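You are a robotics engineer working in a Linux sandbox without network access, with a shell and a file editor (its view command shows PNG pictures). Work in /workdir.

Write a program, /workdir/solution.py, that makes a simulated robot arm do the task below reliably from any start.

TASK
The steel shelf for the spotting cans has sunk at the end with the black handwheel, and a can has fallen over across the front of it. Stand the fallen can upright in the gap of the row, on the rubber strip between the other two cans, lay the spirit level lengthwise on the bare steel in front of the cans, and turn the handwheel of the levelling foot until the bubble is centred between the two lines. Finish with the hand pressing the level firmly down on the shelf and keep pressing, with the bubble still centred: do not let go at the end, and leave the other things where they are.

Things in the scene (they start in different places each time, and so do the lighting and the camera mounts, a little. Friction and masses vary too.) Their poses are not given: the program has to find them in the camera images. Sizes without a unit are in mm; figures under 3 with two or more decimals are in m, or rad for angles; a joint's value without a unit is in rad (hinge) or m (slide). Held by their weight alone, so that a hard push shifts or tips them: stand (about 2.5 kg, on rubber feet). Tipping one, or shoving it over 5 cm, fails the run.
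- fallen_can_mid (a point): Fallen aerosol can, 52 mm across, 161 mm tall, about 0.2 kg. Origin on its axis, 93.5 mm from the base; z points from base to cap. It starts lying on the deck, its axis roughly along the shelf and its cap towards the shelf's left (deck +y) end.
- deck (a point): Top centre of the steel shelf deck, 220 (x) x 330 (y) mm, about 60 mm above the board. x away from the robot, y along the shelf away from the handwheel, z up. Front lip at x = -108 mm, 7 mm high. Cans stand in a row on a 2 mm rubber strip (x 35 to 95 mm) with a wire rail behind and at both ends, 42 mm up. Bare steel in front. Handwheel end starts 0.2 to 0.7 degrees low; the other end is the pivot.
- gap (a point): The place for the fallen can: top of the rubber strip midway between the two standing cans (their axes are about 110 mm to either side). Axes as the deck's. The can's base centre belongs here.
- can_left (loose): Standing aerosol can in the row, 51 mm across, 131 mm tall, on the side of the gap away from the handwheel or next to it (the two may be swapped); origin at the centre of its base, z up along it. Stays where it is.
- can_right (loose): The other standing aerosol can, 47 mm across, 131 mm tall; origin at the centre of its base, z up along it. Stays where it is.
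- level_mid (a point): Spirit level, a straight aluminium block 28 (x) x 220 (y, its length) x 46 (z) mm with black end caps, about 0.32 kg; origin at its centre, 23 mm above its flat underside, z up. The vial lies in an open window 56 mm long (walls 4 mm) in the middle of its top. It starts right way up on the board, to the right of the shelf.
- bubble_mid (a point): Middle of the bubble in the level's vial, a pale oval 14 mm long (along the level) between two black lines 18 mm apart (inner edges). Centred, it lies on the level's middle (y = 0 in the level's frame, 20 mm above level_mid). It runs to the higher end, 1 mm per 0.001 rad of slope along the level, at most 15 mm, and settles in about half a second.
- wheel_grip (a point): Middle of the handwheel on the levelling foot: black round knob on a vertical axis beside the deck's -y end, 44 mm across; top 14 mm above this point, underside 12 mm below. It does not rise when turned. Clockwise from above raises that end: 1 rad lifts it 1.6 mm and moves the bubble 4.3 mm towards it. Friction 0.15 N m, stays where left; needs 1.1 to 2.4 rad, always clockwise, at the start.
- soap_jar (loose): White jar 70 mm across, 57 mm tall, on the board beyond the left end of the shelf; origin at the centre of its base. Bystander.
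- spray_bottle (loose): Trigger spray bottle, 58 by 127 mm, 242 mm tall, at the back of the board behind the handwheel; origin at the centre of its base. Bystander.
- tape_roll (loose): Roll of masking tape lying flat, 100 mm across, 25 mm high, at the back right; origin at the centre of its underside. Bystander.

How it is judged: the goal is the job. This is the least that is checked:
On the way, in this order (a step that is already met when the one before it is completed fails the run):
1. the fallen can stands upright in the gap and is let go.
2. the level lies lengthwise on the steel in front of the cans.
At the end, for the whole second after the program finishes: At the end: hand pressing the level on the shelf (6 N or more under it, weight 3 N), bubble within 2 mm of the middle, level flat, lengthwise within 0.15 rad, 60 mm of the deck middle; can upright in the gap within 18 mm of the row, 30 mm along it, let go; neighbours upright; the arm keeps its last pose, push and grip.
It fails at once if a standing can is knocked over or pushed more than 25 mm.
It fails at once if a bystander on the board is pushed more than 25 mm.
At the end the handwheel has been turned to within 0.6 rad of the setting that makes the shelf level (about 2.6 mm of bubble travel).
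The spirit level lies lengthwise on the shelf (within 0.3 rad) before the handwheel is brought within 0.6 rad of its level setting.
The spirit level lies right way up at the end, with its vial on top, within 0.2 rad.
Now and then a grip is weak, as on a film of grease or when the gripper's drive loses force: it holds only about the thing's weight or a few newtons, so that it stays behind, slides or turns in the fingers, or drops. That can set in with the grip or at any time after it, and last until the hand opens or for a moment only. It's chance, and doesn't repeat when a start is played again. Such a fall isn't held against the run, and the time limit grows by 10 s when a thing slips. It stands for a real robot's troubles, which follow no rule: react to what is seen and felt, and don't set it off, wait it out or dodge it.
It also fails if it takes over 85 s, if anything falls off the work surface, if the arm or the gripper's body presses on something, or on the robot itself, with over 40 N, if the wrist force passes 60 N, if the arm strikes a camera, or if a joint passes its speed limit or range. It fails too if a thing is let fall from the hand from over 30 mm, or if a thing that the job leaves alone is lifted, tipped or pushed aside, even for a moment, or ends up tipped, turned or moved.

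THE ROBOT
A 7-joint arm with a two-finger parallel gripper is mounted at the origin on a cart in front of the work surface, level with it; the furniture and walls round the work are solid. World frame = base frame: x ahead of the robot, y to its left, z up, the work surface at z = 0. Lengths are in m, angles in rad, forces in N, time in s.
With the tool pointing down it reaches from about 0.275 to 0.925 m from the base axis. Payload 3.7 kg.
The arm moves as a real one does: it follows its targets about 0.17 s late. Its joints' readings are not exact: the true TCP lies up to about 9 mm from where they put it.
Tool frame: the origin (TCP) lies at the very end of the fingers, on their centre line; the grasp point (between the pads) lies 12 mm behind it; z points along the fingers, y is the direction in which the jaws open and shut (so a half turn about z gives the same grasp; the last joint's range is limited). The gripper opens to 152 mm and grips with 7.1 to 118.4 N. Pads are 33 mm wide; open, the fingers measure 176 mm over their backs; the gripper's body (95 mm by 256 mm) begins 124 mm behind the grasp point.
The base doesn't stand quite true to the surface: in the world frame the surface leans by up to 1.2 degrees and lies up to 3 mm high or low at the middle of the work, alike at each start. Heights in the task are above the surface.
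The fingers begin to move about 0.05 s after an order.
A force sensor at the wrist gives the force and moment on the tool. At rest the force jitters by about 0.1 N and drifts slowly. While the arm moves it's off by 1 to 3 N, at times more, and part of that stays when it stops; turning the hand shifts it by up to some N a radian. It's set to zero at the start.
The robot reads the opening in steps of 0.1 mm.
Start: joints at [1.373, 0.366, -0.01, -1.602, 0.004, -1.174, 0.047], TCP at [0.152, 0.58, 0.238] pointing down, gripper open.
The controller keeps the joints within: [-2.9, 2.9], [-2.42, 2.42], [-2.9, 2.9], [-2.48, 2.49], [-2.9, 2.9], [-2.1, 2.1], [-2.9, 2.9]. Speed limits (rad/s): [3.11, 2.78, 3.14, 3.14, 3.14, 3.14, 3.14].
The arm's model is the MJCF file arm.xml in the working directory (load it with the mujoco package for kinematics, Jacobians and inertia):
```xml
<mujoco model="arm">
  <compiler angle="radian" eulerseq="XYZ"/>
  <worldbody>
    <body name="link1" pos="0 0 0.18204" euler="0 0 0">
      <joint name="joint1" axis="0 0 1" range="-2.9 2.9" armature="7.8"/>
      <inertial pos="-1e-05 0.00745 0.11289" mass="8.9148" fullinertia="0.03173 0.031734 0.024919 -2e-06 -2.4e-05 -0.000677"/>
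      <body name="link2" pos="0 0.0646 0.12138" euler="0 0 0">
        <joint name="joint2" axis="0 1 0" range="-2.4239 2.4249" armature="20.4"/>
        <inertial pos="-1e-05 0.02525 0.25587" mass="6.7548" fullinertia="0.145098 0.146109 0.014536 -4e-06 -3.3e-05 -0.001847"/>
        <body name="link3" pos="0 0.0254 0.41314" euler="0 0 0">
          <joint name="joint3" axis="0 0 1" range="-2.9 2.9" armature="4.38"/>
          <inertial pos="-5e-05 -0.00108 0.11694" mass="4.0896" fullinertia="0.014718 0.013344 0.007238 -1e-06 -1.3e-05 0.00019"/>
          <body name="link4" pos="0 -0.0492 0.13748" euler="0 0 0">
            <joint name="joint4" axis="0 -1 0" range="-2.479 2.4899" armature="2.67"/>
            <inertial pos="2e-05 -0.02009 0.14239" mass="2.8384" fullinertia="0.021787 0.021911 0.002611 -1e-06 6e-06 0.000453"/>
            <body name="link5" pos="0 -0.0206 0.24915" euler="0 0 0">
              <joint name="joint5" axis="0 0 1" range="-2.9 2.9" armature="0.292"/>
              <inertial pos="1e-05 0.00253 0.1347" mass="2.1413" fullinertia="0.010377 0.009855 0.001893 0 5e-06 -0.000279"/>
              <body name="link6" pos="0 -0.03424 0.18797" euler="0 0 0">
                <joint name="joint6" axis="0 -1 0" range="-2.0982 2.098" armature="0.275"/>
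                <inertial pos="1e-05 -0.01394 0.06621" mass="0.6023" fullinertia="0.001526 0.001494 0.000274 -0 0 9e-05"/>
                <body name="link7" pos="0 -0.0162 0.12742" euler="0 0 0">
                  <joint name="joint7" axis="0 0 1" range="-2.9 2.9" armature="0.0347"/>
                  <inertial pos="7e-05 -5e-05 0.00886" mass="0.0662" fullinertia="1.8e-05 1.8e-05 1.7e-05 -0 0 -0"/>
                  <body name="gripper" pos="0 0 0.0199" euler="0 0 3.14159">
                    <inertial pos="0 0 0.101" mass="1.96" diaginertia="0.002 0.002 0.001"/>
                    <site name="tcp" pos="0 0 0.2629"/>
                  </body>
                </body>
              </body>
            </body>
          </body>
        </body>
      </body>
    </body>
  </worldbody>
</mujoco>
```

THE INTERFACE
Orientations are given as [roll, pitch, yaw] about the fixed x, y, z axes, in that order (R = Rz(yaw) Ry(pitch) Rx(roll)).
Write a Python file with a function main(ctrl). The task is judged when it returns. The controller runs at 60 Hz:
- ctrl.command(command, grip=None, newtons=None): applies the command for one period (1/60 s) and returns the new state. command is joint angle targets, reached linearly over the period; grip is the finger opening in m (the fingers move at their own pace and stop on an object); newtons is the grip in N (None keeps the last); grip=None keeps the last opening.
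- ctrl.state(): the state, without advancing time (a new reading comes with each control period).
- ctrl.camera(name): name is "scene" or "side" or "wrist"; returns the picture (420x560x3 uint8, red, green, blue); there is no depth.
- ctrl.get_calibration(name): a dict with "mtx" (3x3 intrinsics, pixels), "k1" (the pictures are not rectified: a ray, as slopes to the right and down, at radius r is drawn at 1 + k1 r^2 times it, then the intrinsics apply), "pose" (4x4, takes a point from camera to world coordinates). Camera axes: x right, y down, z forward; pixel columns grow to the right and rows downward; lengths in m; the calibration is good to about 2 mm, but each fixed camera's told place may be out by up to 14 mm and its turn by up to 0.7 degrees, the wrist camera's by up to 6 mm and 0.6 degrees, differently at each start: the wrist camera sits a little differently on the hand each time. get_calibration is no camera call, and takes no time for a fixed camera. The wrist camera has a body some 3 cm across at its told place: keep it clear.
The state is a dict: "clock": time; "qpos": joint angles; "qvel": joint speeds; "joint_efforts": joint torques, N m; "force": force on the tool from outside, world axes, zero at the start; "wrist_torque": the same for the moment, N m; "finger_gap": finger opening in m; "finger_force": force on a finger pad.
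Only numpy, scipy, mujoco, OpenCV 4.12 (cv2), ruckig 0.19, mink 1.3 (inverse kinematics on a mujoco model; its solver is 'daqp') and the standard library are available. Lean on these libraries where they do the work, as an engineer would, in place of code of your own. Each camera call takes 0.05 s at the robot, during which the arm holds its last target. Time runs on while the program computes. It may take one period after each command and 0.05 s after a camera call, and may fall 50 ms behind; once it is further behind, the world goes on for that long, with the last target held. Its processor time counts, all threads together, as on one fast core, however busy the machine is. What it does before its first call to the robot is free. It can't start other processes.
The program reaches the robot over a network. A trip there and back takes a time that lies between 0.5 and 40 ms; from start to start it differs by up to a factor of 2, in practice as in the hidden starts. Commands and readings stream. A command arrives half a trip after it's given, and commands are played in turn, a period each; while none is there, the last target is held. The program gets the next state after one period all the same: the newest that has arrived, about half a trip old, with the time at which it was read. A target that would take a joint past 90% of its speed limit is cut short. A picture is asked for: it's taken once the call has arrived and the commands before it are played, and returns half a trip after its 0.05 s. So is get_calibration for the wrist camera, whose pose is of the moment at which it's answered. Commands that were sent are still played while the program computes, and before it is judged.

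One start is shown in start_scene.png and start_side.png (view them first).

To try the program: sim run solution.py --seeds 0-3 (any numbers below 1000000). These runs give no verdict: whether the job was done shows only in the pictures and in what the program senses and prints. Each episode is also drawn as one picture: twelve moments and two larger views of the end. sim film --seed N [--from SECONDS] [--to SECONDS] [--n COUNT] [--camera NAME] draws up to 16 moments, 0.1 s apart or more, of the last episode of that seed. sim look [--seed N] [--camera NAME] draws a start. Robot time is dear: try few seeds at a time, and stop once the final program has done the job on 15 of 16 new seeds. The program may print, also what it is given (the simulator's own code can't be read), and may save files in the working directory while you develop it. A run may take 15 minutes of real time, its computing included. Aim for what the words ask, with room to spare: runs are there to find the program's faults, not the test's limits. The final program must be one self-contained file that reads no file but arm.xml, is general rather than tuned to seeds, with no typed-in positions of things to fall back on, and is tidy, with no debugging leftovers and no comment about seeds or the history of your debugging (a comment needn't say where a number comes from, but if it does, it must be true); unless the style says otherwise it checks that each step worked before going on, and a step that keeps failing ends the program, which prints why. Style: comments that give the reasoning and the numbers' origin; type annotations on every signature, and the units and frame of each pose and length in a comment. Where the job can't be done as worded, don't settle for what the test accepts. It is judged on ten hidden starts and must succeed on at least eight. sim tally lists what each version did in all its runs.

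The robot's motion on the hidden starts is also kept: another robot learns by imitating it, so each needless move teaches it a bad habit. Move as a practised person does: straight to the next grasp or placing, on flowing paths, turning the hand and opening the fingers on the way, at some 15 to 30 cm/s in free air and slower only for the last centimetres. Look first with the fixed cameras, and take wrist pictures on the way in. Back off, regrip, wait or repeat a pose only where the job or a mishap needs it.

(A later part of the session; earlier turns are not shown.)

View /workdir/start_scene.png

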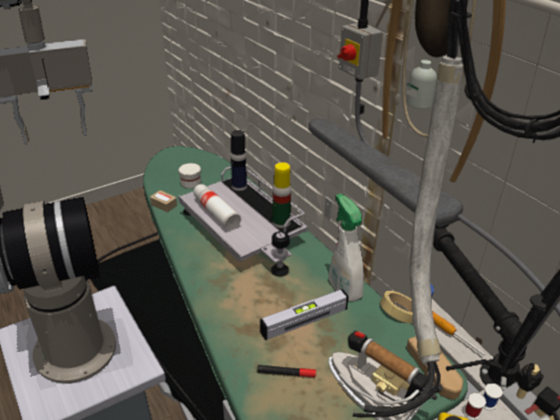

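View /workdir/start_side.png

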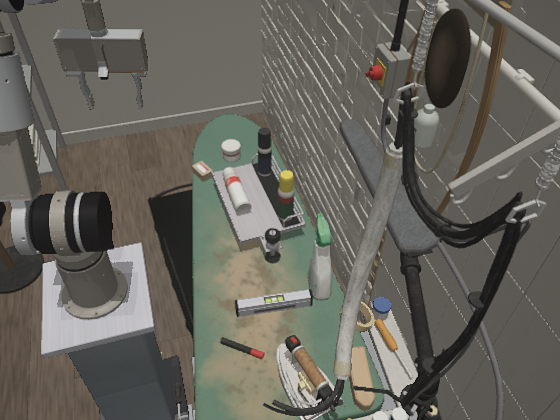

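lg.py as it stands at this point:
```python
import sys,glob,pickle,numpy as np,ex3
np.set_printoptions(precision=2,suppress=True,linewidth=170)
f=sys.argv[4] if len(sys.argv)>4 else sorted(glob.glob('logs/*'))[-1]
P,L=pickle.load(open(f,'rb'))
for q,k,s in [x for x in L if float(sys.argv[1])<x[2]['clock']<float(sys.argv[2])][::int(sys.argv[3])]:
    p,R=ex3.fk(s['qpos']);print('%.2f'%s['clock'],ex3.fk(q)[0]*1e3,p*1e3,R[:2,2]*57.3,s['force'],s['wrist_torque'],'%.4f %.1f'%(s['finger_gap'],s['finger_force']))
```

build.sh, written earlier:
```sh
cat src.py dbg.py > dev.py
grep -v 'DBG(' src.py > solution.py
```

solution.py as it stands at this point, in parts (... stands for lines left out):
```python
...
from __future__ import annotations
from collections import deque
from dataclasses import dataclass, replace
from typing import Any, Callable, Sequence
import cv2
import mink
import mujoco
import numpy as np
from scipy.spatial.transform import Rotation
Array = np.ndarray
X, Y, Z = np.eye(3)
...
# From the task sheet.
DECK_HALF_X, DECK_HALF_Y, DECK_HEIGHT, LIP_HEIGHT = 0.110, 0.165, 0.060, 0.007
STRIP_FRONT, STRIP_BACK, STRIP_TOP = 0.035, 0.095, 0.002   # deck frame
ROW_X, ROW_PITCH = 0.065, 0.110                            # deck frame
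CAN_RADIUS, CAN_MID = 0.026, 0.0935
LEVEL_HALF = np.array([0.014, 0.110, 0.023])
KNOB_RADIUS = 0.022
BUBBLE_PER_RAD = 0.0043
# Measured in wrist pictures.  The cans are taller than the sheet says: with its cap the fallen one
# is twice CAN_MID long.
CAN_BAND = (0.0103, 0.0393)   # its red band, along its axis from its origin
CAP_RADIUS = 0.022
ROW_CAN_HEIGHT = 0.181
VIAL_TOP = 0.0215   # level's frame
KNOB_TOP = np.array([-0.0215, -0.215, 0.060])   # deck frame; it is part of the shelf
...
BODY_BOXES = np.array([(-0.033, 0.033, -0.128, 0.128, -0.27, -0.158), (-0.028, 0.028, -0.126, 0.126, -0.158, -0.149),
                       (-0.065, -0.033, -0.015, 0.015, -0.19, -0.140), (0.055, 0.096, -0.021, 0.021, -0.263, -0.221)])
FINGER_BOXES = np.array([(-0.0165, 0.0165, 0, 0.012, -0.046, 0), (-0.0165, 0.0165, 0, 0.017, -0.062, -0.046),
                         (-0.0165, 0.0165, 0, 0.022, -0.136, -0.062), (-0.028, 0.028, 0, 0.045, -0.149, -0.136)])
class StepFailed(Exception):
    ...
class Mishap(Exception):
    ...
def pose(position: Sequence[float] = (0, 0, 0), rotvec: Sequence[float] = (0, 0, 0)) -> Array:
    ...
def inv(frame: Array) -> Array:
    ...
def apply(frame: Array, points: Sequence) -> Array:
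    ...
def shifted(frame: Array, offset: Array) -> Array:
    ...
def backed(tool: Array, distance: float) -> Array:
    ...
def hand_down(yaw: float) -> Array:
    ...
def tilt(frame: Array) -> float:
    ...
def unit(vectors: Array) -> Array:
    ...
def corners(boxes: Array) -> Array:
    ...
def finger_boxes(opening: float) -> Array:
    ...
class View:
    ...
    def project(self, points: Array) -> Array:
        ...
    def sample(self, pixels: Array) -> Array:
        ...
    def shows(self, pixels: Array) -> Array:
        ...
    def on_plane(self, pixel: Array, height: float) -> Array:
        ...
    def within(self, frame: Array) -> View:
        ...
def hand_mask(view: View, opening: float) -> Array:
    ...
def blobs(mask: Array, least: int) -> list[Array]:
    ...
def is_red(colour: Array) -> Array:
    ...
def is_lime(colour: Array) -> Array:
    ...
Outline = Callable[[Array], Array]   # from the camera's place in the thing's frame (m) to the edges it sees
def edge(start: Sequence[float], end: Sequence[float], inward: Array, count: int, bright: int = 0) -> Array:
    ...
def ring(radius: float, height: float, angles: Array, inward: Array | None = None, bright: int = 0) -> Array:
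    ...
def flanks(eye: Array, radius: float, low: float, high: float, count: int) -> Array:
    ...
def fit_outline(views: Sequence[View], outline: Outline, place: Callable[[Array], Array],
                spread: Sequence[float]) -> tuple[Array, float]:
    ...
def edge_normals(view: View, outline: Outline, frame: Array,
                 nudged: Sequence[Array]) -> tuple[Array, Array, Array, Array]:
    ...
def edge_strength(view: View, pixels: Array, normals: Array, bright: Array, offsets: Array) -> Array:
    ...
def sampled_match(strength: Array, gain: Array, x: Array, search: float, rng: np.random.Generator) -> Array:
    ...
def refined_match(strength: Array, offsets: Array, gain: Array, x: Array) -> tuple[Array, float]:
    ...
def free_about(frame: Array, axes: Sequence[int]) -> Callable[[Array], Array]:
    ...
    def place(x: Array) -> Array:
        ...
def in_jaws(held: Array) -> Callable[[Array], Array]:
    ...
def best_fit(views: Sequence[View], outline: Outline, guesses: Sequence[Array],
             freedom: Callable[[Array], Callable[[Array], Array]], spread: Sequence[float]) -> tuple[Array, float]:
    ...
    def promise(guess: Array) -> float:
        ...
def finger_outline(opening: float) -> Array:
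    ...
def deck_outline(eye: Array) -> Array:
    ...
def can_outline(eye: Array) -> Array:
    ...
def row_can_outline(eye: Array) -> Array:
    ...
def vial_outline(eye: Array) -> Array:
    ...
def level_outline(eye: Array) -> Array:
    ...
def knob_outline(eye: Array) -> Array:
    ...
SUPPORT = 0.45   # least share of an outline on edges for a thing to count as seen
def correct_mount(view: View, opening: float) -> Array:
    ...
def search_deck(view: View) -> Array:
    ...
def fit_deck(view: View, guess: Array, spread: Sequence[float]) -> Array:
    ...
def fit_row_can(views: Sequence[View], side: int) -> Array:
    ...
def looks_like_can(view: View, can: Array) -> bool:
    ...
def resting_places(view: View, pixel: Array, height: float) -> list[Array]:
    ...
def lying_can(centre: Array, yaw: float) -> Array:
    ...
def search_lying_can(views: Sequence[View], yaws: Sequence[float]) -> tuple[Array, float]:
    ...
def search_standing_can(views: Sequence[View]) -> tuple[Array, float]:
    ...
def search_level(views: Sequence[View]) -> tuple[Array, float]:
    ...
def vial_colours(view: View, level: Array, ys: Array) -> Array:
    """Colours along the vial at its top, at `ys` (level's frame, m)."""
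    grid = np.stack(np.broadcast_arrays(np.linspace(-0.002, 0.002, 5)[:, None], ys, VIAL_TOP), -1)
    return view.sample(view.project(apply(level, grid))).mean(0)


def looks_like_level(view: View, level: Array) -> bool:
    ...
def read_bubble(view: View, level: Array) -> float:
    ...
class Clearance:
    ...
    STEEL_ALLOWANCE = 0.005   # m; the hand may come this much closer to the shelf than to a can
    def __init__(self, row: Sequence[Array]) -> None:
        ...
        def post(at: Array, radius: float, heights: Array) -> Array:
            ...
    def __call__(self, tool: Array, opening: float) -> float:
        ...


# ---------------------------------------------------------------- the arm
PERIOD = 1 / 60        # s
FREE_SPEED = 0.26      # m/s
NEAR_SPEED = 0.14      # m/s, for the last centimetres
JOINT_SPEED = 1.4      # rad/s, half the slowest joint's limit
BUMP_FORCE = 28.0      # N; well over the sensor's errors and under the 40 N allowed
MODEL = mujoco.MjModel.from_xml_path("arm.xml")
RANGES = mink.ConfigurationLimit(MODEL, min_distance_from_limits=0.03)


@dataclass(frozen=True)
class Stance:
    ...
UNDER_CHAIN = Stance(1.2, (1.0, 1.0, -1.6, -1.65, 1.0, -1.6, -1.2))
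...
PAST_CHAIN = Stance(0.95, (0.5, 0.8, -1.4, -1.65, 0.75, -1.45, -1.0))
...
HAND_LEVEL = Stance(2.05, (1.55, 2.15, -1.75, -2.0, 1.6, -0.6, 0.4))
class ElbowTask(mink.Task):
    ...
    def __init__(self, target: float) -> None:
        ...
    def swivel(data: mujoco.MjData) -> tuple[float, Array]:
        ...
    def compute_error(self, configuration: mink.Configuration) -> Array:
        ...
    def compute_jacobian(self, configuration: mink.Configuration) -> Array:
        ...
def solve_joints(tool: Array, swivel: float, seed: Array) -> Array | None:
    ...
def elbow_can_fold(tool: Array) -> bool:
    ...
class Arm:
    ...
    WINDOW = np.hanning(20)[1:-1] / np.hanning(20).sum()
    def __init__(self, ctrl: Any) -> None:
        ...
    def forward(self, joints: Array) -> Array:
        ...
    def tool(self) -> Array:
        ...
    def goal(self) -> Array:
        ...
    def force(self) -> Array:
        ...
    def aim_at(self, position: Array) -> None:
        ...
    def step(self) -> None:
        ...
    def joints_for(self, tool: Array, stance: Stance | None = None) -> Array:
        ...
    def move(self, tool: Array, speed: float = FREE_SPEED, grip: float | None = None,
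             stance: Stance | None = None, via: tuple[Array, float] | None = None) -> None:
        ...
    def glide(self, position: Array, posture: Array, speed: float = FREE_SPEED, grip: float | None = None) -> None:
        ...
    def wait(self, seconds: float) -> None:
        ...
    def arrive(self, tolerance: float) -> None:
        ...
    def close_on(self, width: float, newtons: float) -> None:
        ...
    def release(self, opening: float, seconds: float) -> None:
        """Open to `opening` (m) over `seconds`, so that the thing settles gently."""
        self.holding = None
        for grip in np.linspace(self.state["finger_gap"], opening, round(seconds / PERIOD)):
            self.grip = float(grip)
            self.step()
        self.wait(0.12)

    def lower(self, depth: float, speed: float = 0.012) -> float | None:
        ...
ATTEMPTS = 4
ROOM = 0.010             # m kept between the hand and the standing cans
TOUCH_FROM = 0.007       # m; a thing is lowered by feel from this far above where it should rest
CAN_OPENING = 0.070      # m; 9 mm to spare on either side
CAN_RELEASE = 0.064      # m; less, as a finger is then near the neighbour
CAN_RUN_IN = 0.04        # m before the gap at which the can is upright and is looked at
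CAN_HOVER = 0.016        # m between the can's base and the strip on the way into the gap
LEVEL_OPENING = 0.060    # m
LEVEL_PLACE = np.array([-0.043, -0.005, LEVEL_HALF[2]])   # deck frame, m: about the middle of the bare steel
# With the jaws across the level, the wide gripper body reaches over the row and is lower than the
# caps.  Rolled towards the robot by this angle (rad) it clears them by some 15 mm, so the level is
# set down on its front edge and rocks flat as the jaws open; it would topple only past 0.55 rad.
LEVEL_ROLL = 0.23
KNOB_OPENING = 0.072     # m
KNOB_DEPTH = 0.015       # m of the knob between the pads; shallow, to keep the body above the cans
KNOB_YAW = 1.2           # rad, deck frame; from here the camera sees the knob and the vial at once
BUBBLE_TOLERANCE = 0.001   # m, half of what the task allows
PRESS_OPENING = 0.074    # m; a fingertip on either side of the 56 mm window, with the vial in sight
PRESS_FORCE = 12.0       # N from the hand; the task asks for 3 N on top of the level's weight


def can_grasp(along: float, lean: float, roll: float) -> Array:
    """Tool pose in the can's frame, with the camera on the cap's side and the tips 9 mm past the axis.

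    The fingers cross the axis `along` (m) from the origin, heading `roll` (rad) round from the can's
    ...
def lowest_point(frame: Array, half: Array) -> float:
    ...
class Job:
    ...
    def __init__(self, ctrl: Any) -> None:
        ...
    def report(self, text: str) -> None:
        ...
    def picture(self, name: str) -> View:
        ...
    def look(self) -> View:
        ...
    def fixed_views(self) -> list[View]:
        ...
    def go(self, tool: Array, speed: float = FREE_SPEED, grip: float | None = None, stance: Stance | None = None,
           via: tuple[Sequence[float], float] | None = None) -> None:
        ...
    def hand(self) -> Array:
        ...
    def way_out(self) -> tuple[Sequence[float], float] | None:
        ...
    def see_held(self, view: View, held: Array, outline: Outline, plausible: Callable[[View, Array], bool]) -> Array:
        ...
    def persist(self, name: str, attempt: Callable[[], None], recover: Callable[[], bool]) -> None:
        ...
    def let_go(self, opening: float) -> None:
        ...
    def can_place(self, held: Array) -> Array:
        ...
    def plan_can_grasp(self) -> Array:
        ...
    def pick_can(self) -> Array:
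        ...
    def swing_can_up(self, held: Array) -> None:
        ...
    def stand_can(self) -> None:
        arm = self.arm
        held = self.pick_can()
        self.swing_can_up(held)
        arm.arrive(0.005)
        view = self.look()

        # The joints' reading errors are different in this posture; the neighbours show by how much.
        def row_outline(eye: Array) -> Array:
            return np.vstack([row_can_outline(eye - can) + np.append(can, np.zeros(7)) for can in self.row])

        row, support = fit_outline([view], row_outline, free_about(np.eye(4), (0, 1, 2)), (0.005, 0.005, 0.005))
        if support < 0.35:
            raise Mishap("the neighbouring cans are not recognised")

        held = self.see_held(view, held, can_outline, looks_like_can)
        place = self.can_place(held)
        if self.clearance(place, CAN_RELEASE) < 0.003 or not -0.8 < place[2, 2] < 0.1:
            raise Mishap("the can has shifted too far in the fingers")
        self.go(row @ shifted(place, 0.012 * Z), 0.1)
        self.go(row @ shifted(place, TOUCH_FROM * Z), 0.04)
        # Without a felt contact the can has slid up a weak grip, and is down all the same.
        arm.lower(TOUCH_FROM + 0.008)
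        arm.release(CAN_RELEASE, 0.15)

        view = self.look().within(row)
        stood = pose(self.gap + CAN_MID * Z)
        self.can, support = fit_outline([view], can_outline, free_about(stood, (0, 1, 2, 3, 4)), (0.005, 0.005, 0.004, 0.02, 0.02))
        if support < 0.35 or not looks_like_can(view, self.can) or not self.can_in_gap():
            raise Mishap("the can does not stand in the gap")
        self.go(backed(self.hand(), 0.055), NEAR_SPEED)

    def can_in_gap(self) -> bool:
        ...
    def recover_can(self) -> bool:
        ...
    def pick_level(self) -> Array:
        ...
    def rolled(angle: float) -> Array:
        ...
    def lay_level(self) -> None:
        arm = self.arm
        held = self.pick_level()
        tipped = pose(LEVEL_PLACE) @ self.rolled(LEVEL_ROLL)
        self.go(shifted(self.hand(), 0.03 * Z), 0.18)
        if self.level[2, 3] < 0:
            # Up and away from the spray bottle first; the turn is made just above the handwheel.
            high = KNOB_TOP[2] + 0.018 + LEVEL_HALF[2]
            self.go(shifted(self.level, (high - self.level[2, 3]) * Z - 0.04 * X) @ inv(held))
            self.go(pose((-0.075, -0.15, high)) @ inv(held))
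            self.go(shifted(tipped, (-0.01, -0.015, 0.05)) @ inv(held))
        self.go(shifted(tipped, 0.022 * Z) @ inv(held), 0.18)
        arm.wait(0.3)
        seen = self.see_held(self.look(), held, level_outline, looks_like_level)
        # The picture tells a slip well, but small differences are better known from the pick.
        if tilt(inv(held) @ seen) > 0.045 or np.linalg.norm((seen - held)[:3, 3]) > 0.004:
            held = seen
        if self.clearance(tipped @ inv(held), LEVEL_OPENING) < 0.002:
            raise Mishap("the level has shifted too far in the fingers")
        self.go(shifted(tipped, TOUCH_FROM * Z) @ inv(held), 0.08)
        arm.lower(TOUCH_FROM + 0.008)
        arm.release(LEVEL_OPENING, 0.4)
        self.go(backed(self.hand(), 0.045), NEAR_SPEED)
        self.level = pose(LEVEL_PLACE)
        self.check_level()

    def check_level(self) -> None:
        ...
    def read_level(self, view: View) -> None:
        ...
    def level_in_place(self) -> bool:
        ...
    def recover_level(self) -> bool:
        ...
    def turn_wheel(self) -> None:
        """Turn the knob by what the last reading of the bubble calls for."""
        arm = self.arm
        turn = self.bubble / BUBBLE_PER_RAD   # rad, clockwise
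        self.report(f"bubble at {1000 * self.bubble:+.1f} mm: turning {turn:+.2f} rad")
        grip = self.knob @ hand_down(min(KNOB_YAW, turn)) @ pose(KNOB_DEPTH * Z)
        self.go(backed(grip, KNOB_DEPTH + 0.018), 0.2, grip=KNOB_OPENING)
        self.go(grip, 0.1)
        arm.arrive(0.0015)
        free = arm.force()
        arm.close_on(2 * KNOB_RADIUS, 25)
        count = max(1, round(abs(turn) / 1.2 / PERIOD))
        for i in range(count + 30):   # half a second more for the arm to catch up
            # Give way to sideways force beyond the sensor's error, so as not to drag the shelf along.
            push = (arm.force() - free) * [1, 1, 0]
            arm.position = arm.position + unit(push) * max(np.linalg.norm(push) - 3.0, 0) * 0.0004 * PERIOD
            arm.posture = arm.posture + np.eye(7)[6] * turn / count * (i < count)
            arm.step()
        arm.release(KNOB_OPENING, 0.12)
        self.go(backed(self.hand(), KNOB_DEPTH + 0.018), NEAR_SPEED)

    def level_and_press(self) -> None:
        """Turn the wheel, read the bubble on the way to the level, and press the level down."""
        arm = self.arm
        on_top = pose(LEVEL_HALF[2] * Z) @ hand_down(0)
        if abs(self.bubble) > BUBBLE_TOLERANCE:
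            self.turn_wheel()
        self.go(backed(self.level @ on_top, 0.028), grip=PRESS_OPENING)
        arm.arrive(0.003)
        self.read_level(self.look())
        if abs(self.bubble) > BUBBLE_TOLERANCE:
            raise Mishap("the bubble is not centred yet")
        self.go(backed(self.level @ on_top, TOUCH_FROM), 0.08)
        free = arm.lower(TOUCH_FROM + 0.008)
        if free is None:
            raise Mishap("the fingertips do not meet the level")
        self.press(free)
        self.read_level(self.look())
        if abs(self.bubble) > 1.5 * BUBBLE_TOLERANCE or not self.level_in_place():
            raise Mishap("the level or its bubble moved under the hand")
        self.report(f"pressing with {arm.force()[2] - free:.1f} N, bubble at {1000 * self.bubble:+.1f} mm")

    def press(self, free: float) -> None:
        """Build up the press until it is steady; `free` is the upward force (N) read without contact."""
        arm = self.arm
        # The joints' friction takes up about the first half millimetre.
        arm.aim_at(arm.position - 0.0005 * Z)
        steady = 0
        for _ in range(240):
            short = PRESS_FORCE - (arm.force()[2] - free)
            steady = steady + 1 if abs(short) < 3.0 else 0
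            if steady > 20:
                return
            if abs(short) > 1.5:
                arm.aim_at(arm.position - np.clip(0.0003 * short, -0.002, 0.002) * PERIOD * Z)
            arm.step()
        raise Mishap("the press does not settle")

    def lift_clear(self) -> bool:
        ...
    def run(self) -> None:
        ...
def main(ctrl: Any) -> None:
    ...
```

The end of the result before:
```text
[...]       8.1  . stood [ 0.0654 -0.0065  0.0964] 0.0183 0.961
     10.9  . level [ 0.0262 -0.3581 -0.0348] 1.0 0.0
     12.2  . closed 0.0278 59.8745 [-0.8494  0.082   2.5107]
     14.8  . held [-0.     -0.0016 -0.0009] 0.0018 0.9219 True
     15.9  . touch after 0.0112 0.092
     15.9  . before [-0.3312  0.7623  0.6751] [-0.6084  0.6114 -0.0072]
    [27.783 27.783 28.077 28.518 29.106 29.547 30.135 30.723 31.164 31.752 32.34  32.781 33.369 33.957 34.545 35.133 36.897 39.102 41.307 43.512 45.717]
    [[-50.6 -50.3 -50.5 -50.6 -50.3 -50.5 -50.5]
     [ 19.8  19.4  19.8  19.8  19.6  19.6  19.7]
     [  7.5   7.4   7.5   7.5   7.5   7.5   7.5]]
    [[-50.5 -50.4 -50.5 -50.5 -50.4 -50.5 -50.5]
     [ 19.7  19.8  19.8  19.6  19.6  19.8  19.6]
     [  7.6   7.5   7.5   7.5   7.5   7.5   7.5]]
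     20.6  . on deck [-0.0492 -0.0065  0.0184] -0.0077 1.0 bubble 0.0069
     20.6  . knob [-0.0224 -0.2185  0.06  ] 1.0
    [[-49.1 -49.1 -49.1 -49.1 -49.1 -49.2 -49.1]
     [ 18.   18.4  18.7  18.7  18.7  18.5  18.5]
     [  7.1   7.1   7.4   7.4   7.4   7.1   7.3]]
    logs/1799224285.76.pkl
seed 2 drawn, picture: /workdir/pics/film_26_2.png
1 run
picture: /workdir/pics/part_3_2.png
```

```bash
cd /workdir; python - <<'E'
import cv2,numpy as np
im=cv2.imread('pics/part_3_2.png');print(im.shape)
t=[cv2.resize(im[r*225+30:r*225+170,c*300+115:c*300+190],None,fx=3,fy=3,interpolation=cv2.INTER_CUBIC) for r in range(4) for c in range(4)]
cv2.imwrite('a.png',np.vstack([np.hstack(t[:8]),np.hstack(t[8:])]))
E
python lg.py 15.5 17.9 6
```

View /workdir/a.png

```text
(900, 1200, 3)
15.51 [491.51 155.93  94.64] [491.33 156.33  96.63] [13.62  9.02] [-0.18  0.23 -2.65] [-0.52  0.69 -0.01] 0.0278 59.9
15.61 [491.51 155.93  93.44] [491.54 156.09  95.6 ] [13.64  9.03] [-0.1  -0.01 -2.63] [-0.51  0.69 -0.01] 0.0278 59.9
15.71 [491.51 155.93  92.24] [491.58 155.99  94.39] [13.63  9.02] [ 0.13 -0.01 -2.8 ] [-0.5   0.67  0.01] 0.0278 59.9
15.81 [491.51 155.93  91.05] [491.56 155.93  93.13] [13.62  9.01] [ 0.01  0.22 -2.92] [-0.5   0.69 -0.01] 0.0278 59.9
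15.91 [491.51 155.93  89.85] [491.66 155.88  92.  ] [13.62  9.  ] [-0.36  1.04  1.95] [-0.61  0.61 -0.01] 0.0278 59.8
16.01 [491.51 155.93  92.02] [492.01 155.67  91.38] [13.65  8.97] [0.04 1.21 6.05] [-0.7   0.36  0.01] 0.0278 59.9
16.11 [491.51 155.93  92.02] [491.97 155.71  91.33] [13.65  8.97] [ 0.92  0.73 -2.52] [-0.43  0.44  0.01] 0.0282 2.0
16.21 [491.51 155.93  92.02] [491.97 155.68  91.34] [13.65  8.97] [ 0.67 -0.17  0.02] [-0.41  0.37 -0.04] 0.0288 0.2
16.31 [491.51 155.93  92.02] [491.97 155.68  91.34] [13.65  8.97] [ 0.4  -0.03  0.15] [-0.38  0.41 -0.01] 0.0294 0.6
16.41 [491.51 155.93  92.02] [491.96 155.68  91.34] [13.65  8.97] [ 0.43 -0.07  0.1 ] [-0.41  0.4  -0.04] 0.0300 0.4
16.51 [491.51 155.93  92.02] [491.97 155.68  91.34] [13.65  8.97] [ 0.45 -0.1   0.16] [-0.4   0.41 -0.03] 0.0307 0.4
16.61 [491.51 155.93  92.02] [491.97 155.68  91.34] [13.65  8.97] [0.4  0.07 0.12] [-0.41  0.41 -0.05] 0.0313 0.6
16.71 [491.51 155.93  92.02] [491.95 155.69  91.34] [13.65  8.97] [-0.18  0.01  0.24] [-0.36  0.53 -0.02] 0.0320 0.1
16.81 [491.51 155.93  92.02] [491.96 155.69  91.34] [13.65  8.97] [ 0.13 -0.04  0.24] [-0.36  0.48 -0.01] 0.0326 0.0
16.91 [491.51 155.93  92.02] [491.95 155.7   91.34] [13.65  8.97] [ 0.1  -0.02  0.41] [-0.38  0.47 -0.01] 0.0332 0.0
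17.01 [491.51 155.93  92.02] [491.96 155.69  91.34] [13.65  8.97] [-0.05  0.05  0.32] [-0.39  0.5  -0.01] 0.0340 0.0
17.11 [491.51 155.93  92.02] [491.96 155.68  91.34] [13.65  8.97] [-0.07 -0.04  0.22] [-0.37  0.5  -0.02] 0.0345 0.0
17.21 [491.51 155.93  92.02] [491.96 155.69  91.34] [13.65  8.97] [-0.07 -0.01  0.29] [-0.36  0.49 -0.01] 0.0357 0.0
17.31 [491.51 155.93  92.02] [491.96 155.68  91.34] [13.65  8.97] [-0.01  0.01  0.29] [-0.36  0.47 -0.  ] 0.0382 0.0
17.41 [491.51 155.93  92.02] [491.96 155.68  91.34] [13.65  8.97] [-0.11  0.11  0.24] [-0.36  0.51 -0.01] 0.0409 0.0
17.51 [491.51 155.93  92.02] [491.95 155.7   91.34] [13.65  8.97] [ 0.02 -0.04  0.3 ] [-0.38  0.49  0.  ] 0.0435 0.0
17.61 [491.51 155.93  92.02] [491.55 155.3   91.25] [13.59  8.92] [ 0.31 -0.55  0.25] [-0.43  0.46 -0.03] 0.0462 0.0
17.71 [491.51 155.93  92.02] [491.15 155.72  91.22] [13.53  8.98] [ 0.08 -0.24  0.12] [-0.36  0.5  -0.03] 0.0488 0.0
17.81 [491.51 155.93  92.02] [491.14 155.73  91.22] [13.53  8.98] [ 0.05 -0.04  0.27] [-0.36  0.49 -0.01] 0.0498 0.0
```

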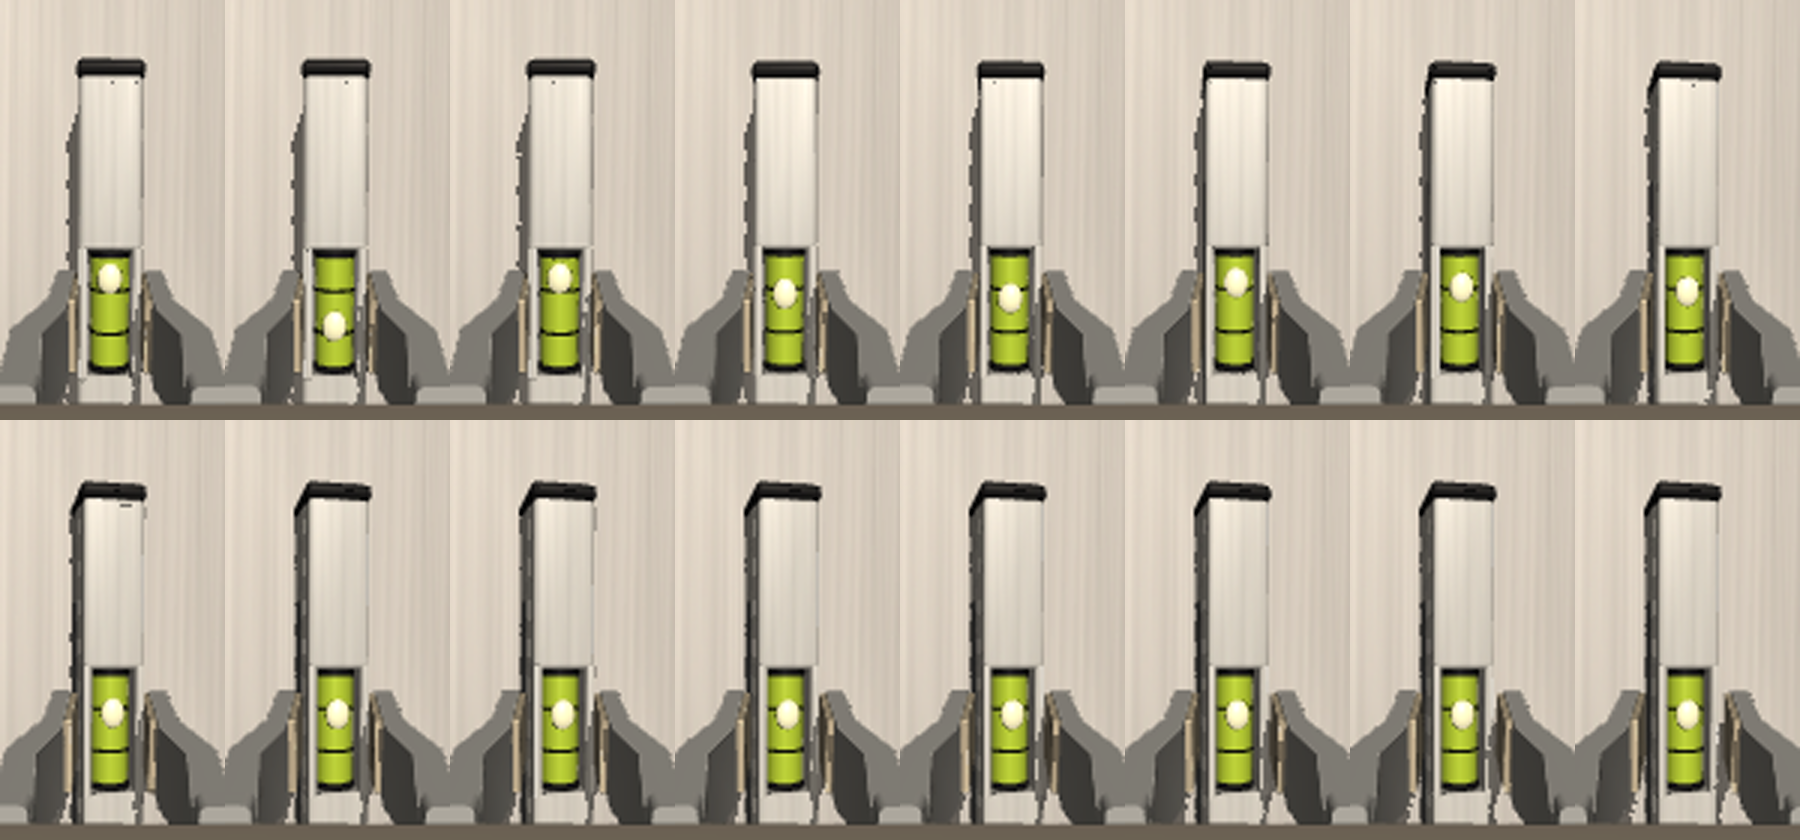

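```bash
cd /workdir; python - <<'E'
s=open('src.py').read()
def R(a,b):
    global s
    assert a in s,a
    s=s.replace(a,b)
R('''at its top, at `ys`''','''at the bubble's height, at `ys`''');R("ys, VIAL_TOP), -1)","ys, BUBBLE_HEIGHT), -1)")
R("BUBBLE_PER_RAD = 0.0043\n","BUBBLE_HEIGHT, BUBBLE_PER_RAD = 0.020, 0.0043\n")
R('''            self.grip = float(grip)
            self.step()
        self.wait(0.12)
''','''            self.grip = float(grip)
            self.step()
''')
R('''        arm.release(LEVEL_OPENING, 0.4)
''','''        # If the level falls flat it goes on rocking, so the pads let it down: it is flat at an opening
        # of 33 mm if its foot slides, and at 48 mm if it does not.
        arm.release(0.034, 1.0)
        arm.release(LEVEL_OPENING, 0.6)
''')
R("np.linspace(self.state[\"finger_gap\"], opening,","np.linspace(max(self.grip, self.state[\"finger_gap\"]), opening,")
R("        arm.release(CAN_RELEASE, 0.15)\n","        arm.release(CAN_RELEASE, 0.15)\n        arm.wait(0.12)\n")
R("        arm.release(KNOB_OPENING, 0.12)\n","        arm.release(KNOB_OPENING, 0.15)\n")
R("[-0.043, -0.005,","[-0.040, -0.005,")
R("set down on its front edge and rocks flat as the jaws open; it would topple only past 0.55 rad.","set down on its front edge and let down flat by the jaws; it would topple only past 0.55 rad.")
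R('''        arm.close_on(2 * KNOB_RADIUS, 25)
''','''        arm.close_on(2 * KNOB_RADIUS, 25)
        self.bubble = 0.0   # that reading is used up: whatever happens now, the next step is a new one
''')
R("BUMP_FORCE = 28.0 ","BUMP_FORCE = 32.0 ")
R("PRESS_FORCE = 12.0       # N from the hand; the task asks for 3 N on top of the level's weight","PRESS_FORCE = (9.0, 22.0)   # N from the hand; the task asks for 3 N on top of the level's weight")
a=s.index("        # The joints' friction takes up");b=s.index('        raise Mishap("the press does not')
s=s[:a]+'''        steady = 0
        for _ in range(300):
            # The joints stick and slip by some 10 N, so the hand stays still anywhere inside the range.
            force = arm.force()[2] - free
            direction = int(force > PRESS_FORCE[1]) - int(force < PRESS_FORCE[0])
            steady = 0 if direction else steady + 1
            if steady > 24:
                return
            arm.aim_at(arm.position + direction * 0.0015 * PERIOD * Z)
            arm.step()
            if _ % 10 == 0: DBG("   press", force)
'''+s[b:]
R('''        self.press(free)
''','''        self.press(free)
''')
open('src.py','w').write(s)
E
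sh build.sh; sim run dev.py --seeds 3-8 > o.txt; grep -v -e ' deck \[' -e turning -e ' plan' -e start o.txt; grep 'on deck' o.txt
```

```text
seed 3: ran (32.03 s, 0.2 s of it while the program computed)
  peaks (forces smoothed over 0.04 s; joint_speed as a share of its limit): {'wrist_N': 22.98, 'joint_speed': 0.46}
  printed:
      3.2  . deck world [0.5304 0.1487 0.0671] [0.007  0.0012 0.0316]
      3.2  . can [-0.0743  0.0136  0.026 ] 0.9583
      4.6  . closed 0.0513 50.0011 [-0.1528  0.8016  1.1031]
      6.9  . row [-0.0073  0.0058 -0.0052] 0.6712
      6.9  . held [ 0.0037  0.     -0.0001] 0.0047 0.9677 True
      8.3  . touch after 0.0116 0.1461
      8.6  . stood [ 0.0647 -0.0091  0.0952] 0.0146 0.9342
      9.0 s  standing the can: done
     11.3  . level [-0.0648 -0.3515 -0.0373] 1.0 0.0
     12.7  . closed 0.0278 59.971 [-0.1185 -0.5083  1.9232]
     15.3  . held [ 0.     -0.0011 -0.0019] 0.0091 0.9846 True
     16.4  . touch after 0.011 0.0914
     19.7  . knob [-0.0219 -0.2177  0.06  ] 1.0
     19.7 s  laying the level: done
     20.9  . closed 0.0425 24.9916 [0.2372 0.4689 0.7228]
     26.3  . touch after 0.0092 0.1102
     26.3  .    press 3.2857
     26.5  .    press 22.7255
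     26.6  .    press 22.6973
     26.8  .    press 22.6917
     27.0  .    press 22.7998
     27.1  .    press 22.7409
     27.3  .    press 22.7458
     27.5  .    press 22.7436
     27.6  .    press 22.7208
     27.8  .    press 22.6884
     28.0  .    press 22.7159
     28.1  .    press 22.7954
     28.3  .    press 22.7369
     28.5  .    press 22.7178
     28.6  .    press 22.7442
     28.8  .    press 22.757
     29.0  .    press 22.7043
     29.1  .    press 22.7511
     29.3  .    press 22.7205
     29.5  .    press 22.7877
     29.6  .    press 22.7958
     29.8  .    press 22.8114
     30.0  .    press 22.4738
     30.1  .    press 22.5236
     30.3  .    press 21.1428
     30.5  .    press 16.154
     30.6  .    press 16.2028
     30.7 s  pressing with 16.2 N, bubble at -0.4 mm
     30.7 s  levelling and pressing: done
    logs/1799224379.32.pkl
seed 4: ran (27.17 s, 0.24 s of it while the program computed)
  peaks (forces smoothed over 0.04 s; joint_speed as a share of its limit): {'wrist_N': 19.85, 'joint_speed': 0.55}
  printed:
      3.1  . deck world [0.5371 0.1786 0.0671] [0.0126 0.0061 0.1407]
      3.1  . can [-0.0591  0.0255  0.026 ] 0.9583
      4.4  . closed 0.0514 49.9882 [0.4396 0.3296 0.932 ]
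      6.5  . row [-0.009   0.0051 -0.0048] 0.7188
      6.5  . held [ 0.0018  0.     -0.0019] 0.0087 0.9574 True
      8.0  . touch after 0.0116 0.1641
      8.3  . stood [ 0.0653 -0.0027  0.0957] 0.0183 0.9853
      8.7 s  standing the can: done
     11.0  . level [-0.1116 -0.3963 -0.0364] 1.0 0.0
     12.3  . closed 0.0279 59.5347 [0.4464 0.8073 4.5854]
     15.0  . held [ 0.     -0.0009 -0.0013] 0.0106 1.0 True
     16.1  . touch after 0.0108 0.0917
     19.4  . knob [-0.0232 -0.2188  0.06  ] 1.0
     19.4 s  laying the level: done
     20.7  . closed 0.0426 25.0021 [-0.8753  1.5097  2.43  ]
     25.3  . touch after 0.0086 0.1109
     25.3  .    press 3.45
     25.5  .    press 19.6305
     25.7  .    press 19.6654
     25.8 s  pressing with 19.7 N, bubble at -0.2 mm
     25.8 s  levelling and pressing: done
    logs/1799224377.08.pkl
seed 5: ran (27.99 s, 0.28 s of it while the program computed)
  peaks (forces smoothed over 0.04 s; joint_speed as a share of its limit): {'wrist_N': 20.95, 'joint_speed': 0.68}
  printed:
      3.1  . deck world [0.5664 0.2054 0.0678] [ 0.0194 -0.0029 -0.0574]
      3.1  . can [-0.0714  0.0375  0.026 ] 1.0
      4.5  . closed 0.0514 49.9985 [-0.0402  0.5429  1.1093]
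      6.5  . row [-0.0092  0.0041 -0.007 ] 0.8986
      6.5  . held [ 0.0024  0.     -0.0011] 0.0121 1.0 True
      7.9  . touch after 0.0116 0.1478
      8.2  . stood [ 0.0672 -0.0025  0.0959] 0.0078 1.0
      8.7 s  standing the can: done
     11.0  . level [-0.0581 -0.4226 -0.0337] 1.0 0.0
     12.3  . closed 0.0278 59.7839 [ 0.8365 -0.0768  4.0183]
     15.0  . held [ 0.     -0.0007 -0.0034] 0.0277 0.9828 True
     16.2  . touch after 0.0114 0.0914
     19.4  . knob [-0.0218 -0.217   0.06  ] 1.0
     19.4 s  laying the level: done
     20.7  . closed 0.0428 24.9871 [0.2592 0.0492 1.0014]
     26.2  . touch after 0.009 0.1115
     26.2  .    press 6.8954
     26.4  .    press 20.4883
     26.5  .    press 20.5848
     26.6 s  pressing with 20.6 N, bubble at +0.1 mm
     26.6 s  levelling and pressing: done
    logs/1799224375.70.pkl
seed 6: ran (27.18 s, 0.23 s of it while the program computed)
  peaks (forces smoothed over 0.04 s; joint_speed as a share of its limit): {'wrist_N': 21.14, 'joint_speed': 0.62}
  printed:
      3.2  . deck world [0.5533 0.1595 0.0689] [ 0.0129 -0.0029 -0.0296]
      3.2  . can [-0.0772  0.0376  0.026 ] 0.9688
      4.5  . closed 0.0513 49.9761 [-0.3964  0.6798  1.7329]
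      6.8  . row [-0.0086  0.0023 -0.0076] 0.7385
      6.8  . held [ 0.0031  0.     -0.0015] 0.0105 1.0 True
      8.3  . touch after 0.0118 0.1636
      8.6  . stood [ 0.0663 -0.0045  0.0956] 0.0023 1.0
      9.0 s  standing the can: done
     11.2  . level [-0.0816 -0.3898 -0.0368] 1.0 0.0
     12.6  . closed 0.0278 59.7754 [ 0.5465 -1.1818  4.5644]
     15.2  . held [ 0.     -0.0015 -0.0018] 0.0009 1.0 True
     16.3  . touch after 0.0112 0.0928
     19.6  . knob [-0.0217 -0.2173  0.06  ] 1.0
     19.6 s  laying the level: done
     20.8  . closed 0.0425 25.0177 [-0.56    1.1088  2.2929]
     25.4  . touch after 0.0096 0.1108
     25.4  .    press 6.2255
     25.5  .    press 20.5916
     25.7  .    press 20.6812
     25.8 s  pressing with 20.6 N, bubble at +0.0 mm
     25.8 s  levelling and pressing: done
    logs/1799224376.22.pkl
seed 7: ran (27.41 s, 0.2 s of it while the program computed)
  peaks (forces smoothed over 0.04 s; joint_speed as a share of its limit): {'wrist_N': 21.22, 'joint_speed': 0.6}
  printed:
      3.0  . deck world [0.5526 0.1745 0.0677] [ 0.0172 -0.0011 -0.136 ]
      3.0  . can [-0.0745  0.0315  0.026 ] 0.9271
      4.4  . closed 0.0514 49.9712 [-0.5379  0.9426  2.1293]
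      6.3  . row [-0.0068  0.0027 -0.0065] 0.6716
      6.3  . held [ 0.0023 -0.0002 -0.0007] 0.0023 0.9796 True
      7.7  . touch after 0.011 0.1626
      8.0  . stood [ 0.0668 -0.0045  0.0963] 0.015 0.9429
      8.4 s  standing the can: done
     10.6  . level [ 0.0004 -0.3786 -0.0346] 1.0 0.0
     11.9  . closed 0.0278 59.6557 [-0.6546 -0.4934  4.9553]
     14.5  . held [ 0.     -0.0011 -0.001 ] 0.013 0.9385 True
     15.7  . touch after 0.0122 0.0907
     18.9  . knob [-0.0226 -0.2175  0.06  ] 1.0
     18.9 s  laying the level: done
     20.2  . closed 0.0426 25.0316 [-1.1827  1.8601  3.4904]
     25.6  . touch after 0.0092 0.111
     25.6  .    press 6.5182
     25.8  .    press 20.9392
     25.9  .    press 20.9061
     26.1 s  pressing with 20.8 N, bubble at -0.4 mm
     26.1 s  levelling and pressing: done
    logs/1799224421.10.pkl
seed 8: ran (31.27 s, 0.18 s of it while the program computed)
  peaks (forces smoothed over 0.04 s; joint_speed as a share of its limit): {'wrist_N': 23.29, 'joint_speed': 0.6}
  printed:
      3.0  . deck world [0.5421 0.2262 0.0665] [ 0.013  -0.0155  0.0955]
      3.0  . can [-0.0656 -0.01    0.026 ] 1.0
      4.3  . closed 0.0514 49.9564 [0.3319 0.2179 1.7613]
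      6.2  . row [-0.0073  0.0018 -0.0033] 0.8286
      6.2  . held [ 0.0016  0.     -0.0014] 0.0078 0.98 True
      7.7  . touch after 0.0122 0.1633
      8.0  . stood [ 0.0673 -0.0049  0.0951] 0.0067 0.9863
      8.4 s  standing the can: done
     11.0  . level [-0.1087 -0.4268 -0.0346] 1.0 0.0
     12.3  . closed 0.0278 59.7519 [-1.3152  3.2572  3.4038]
     15.1  . held [-0.     -0.0016 -0.0005] 0.0016 0.9531 True
     16.2  . touch after 0.0114 0.0896
     19.5  . knob [-0.0219 -0.2197  0.06  ] 1.0
     19.5 s  laying the level: done
     20.8  . closed 0.0428 25.0407 [-2.8097  2.9713  5.0098]
     25.3  . touch after 0.0094 0.1108
     25.4  .    press 6.737
     25.5  .    press 22.6736
     25.7  .    press 22.746
     25.9  .    press 22.6148
     26.0  .    press 22.6836
     26.2  .    press 22.6919
     26.4  .    press 22.6444
     26.5  .    press 22.6966
     26.7  .    press 22.7052
     26.9  .    press 22.668
     27.0  .    press 22.6804
     27.2  .    press 22.7667
     27.4  .    press 22.5999
     27.5  .    press 22.6467
     27.7  .    press 22.6891
     27.9  .    press 22.7233
     28.0  .    press 22.7295
     28.2  .    press 22.7186
     28.4  .    press 22.5968
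     28.5  .    press 22.717
     28.7  .    press 22.5846
     28.9  .    press 22.5029
     29.0  .    press 22.4558
     29.2  .    press 22.3772
     29.4  .    press 22.2846
     29.5  .    press 22.0629
     29.7  .    press 21.5032
     29.9  .    press 21.5265
     30.0 s  pressing with 21.5 N, bubble at +0.0 mm
     30.0 s  levelling and pressing: done
    logs/1799224424.93.pkl
seed 3 drawn, picture: /workdir/pics/film_32_3.png
seed 4 drawn, picture: /workdir/pics/film_32_4.png
seed 5 drawn, picture: /workdir/pics/film_32_5.png
seed 6 drawn, picture: /workdir/pics/film_32_6.png
seed 7 drawn, picture: /workdir/pics/film_32_7.png
seed 8 drawn, picture: /workdir/pics/film_32_8.png
6 run
     19.7  . on deck [-0.0468 -0.0063  0.0186] -0.0056 0.974 bubble 0.0103
     25.2  . on deck [-0.0472 -0.0039  0.0186] -0.0028 0.9647 bubble -0.0001
     30.7  . on deck [-0.0473 -0.0046  0.0186] -0.0008 0.9634 bubble -0.0004
     19.4  . on deck [-0.0471 -0.0058  0.0188] -0.0045 1.0 bubble 0.0076
     24.3  . on deck [-0.0475 -0.0039  0.0183] -0.0005 1.0 bubble -0.0002
     25.8  . on deck [-0.0475 -0.0039  0.0184] 0.0004 1.0 bubble -0.0002
     19.4  . on deck [-0.0461 -0.0066  0.0192] -0.0016 1.0 bubble 0.0104
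     25.1  . on deck [-0.0472 -0.0047  0.019 ] 0.0027 0.9882 bubble -0.0001
     26.6  . on deck [-0.0471 -0.0048  0.0192] 0.0031 0.9878 bubble 0.0001
     19.6  . on deck [-0.0466 -0.0065  0.0189] -0.004 0.987 bubble 0.0054
     24.3  . on deck [-0.047  -0.0048  0.0179] 0.0002 0.9882 bubble -0.0004
     25.8  . on deck [-0.047  -0.0056  0.0179] -0.0004 0.9756 bubble 0.0
     18.9  . on deck [-0.0464 -0.0068  0.0191] -0.0022 0.987 bubble 0.01
     24.5  . on deck [-0.0475 -0.0046  0.0187] -0.0005 0.9176 bubble -0.0004
     26.1  . on deck [-0.0474 -0.0047  0.0189] 0.0003 0.9268 bubble -0.0004
     19.5  . on deck [-0.0468 -0.0069  0.0209] -0.0073 0.987 bubble 0.0059
     24.3  . on deck [-0.0475 -0.0054  0.0207] -0.0037 0.9767 bubble -0.0001
     30.0  . on deck [-0.0477 -0.0059  0.0206] -0.0034 0.9877 bubble 0.0
```

```bash
cd /workdir; python - <<'E'
s=open('src.py').read()
def R(a,b):
    global s
    assert a in s,a
    s=s.replace(a,b)
R('''        self.go(backed(self.level @ on_top, TOUCH_FROM), 0.08)
        free = arm.lower(TOUCH_FROM + 0.008)
''','''        self.go(backed(self.level @ on_top, TOUCH_FROM), 0.08)
        free = arm.lower(TOUCH_FROM + 0.006, 0.008)
''')
R("(9.0, 22.0) ","(8.0, 25.0) ")
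R("        steady = 0\n        for _ in range(300)","        arm.wait(0.15)   # the force goes on rising for a moment after the touch\n        steady = 0\n        for _ in range(300)")
R("steady > 24","steady > 15")
open('src.py','w').write(s)
E
sh build.sh
cat > inj.py <<'E'
_cmd=_C.command;_S=dict(t0={},done=set())
def command(s,q,**k):
    st=s.c.state();g=k['grip']
    for i,(w,delay,dur) in enumerate(INJ):
        holding=abs(g-(w-.018))<1e-6
        if i in _S['done']: continue
        if holding and i not in _S['t0'] and st['finger_force']>15: _S['t0'][i]=st['clock']
        if i in _S['t0']:
            t=st['clock']-_S['t0'][i]
            if t>delay+dur or not holding: _S['done'].add(i)
            elif t>delay: k['grip']=w+.0012
    return _cmd(s,q,**k)
_C.command=command
E
mk(){ (cat dev.py; echo "INJ=$2"; cat inj.py) > $1.py; }
mk i1 "[(.052,0,.8),(.028,0,.7),(.044,.6,.6)]"; mk i2 "[(.052,.9,.5),(.028,1.2,.5)]"; mk i3 "[(.052,1.6,.7),(.028,2.1,.5)]"
for i in 1 2 3; do sim run i$i.py --seeds 1$i > o$i.txt & done; wait; cat o[123].txt | grep -v -e '  \. deck' -e turning -e ' plan' -e start -e ' press '
```

```text
seed 11: ran (1.72 s, 0.25 s of it while the program computed)
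  peaks (forces smoothed over 0.04 s; joint_speed as a share of its limit): {'wrist_N': 0.03, 'joint_speed': 0.0}
  printed:
    Stopped: there is no room for the hand at the can
    logs/1799224471.22.pkl
1 run
seed 12: ran (9.96 s, 0.34 s of it while the program computed)
  peaks (forces smoothed over 0.04 s; joint_speed as a share of its limit): {'wrist_N': 5.64, 'joint_speed': 0.51}
  printed:
      2.8  . can [-0.0677 -0.0064  0.026 ] 1.0
      4.2  . closed 0.0514 49.9933 [-0.5622  0.3498  0.9785]
      5.7 s  standing the can: it slid out of the fingers
      8.6  . refound 0 [ 0.0141 -0.0568  0.026 ] [0.7006 0.7135 0.    ] 0.8697
    Stopped: there is no room for the hand at the can
    logs/1799224483.83.pkl
seed 12 drawn, picture: /workdir/pics/film_35_12.png
1 run
seed 13: ran (21.58 s, 0.54 s of it while the program computed)
  peaks (forces smoothed over 0.04 s; joint_speed as a share of its limit): {'wrist_N': 8.76, 'joint_speed': 0.61}
  printed:
      2.8  . can [-0.067   0.0046  0.026 ] 0.9896
      4.2  . closed 0.0514 49.9878 [-0.3973  0.2061  1.1315]
      5.9  . row [-0.0029  0.0003 -0.004 ] 0.7143
      5.9  . held [ 0.0011  0.     -0.0101] 0.0056 0.9615 True
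      6.6  . touch after 0.0024 0.1743
      6.9  . stood [ 0.0542 -0.0021  0.09  ] 0.0078 0.5556
      6.9 s  standing the can: the can does not stand in the gap
      9.4  . refound 0 [-0.1634  0.1617 -0.034 ] [-0.4235  0.9059  0.    ] 0.5709
     10.8  . can [-0.1592  0.1527 -0.034 ] 0.4479
     10.8 s  standing the can: the can is not where it was seen
     13.1  . refound 0 [0.0235 0.1007 0.026 ] [0.9658 0.2594 0.    ] 0.5799
     15.1  . can [0.0225 0.0985 0.026 ] 0.25
     15.1 s  standing the can: the can is not where it was seen
     17.6  . refound 0 [-0.1873  0.2038 -0.034 ] [ 0.4179 -0.9085  0.    ] 0.5492
     20.3  . can [-0.1863  0.2069 -0.034 ] 0.4479
     20.3 s  standing the can: the can is not where it was seen
    Stopped: standing the can failed 4 times
    logs/1799224498.73.pkl
seed 13 drawn, picture: /workdir/pics/film_33_13.png
1 run
```

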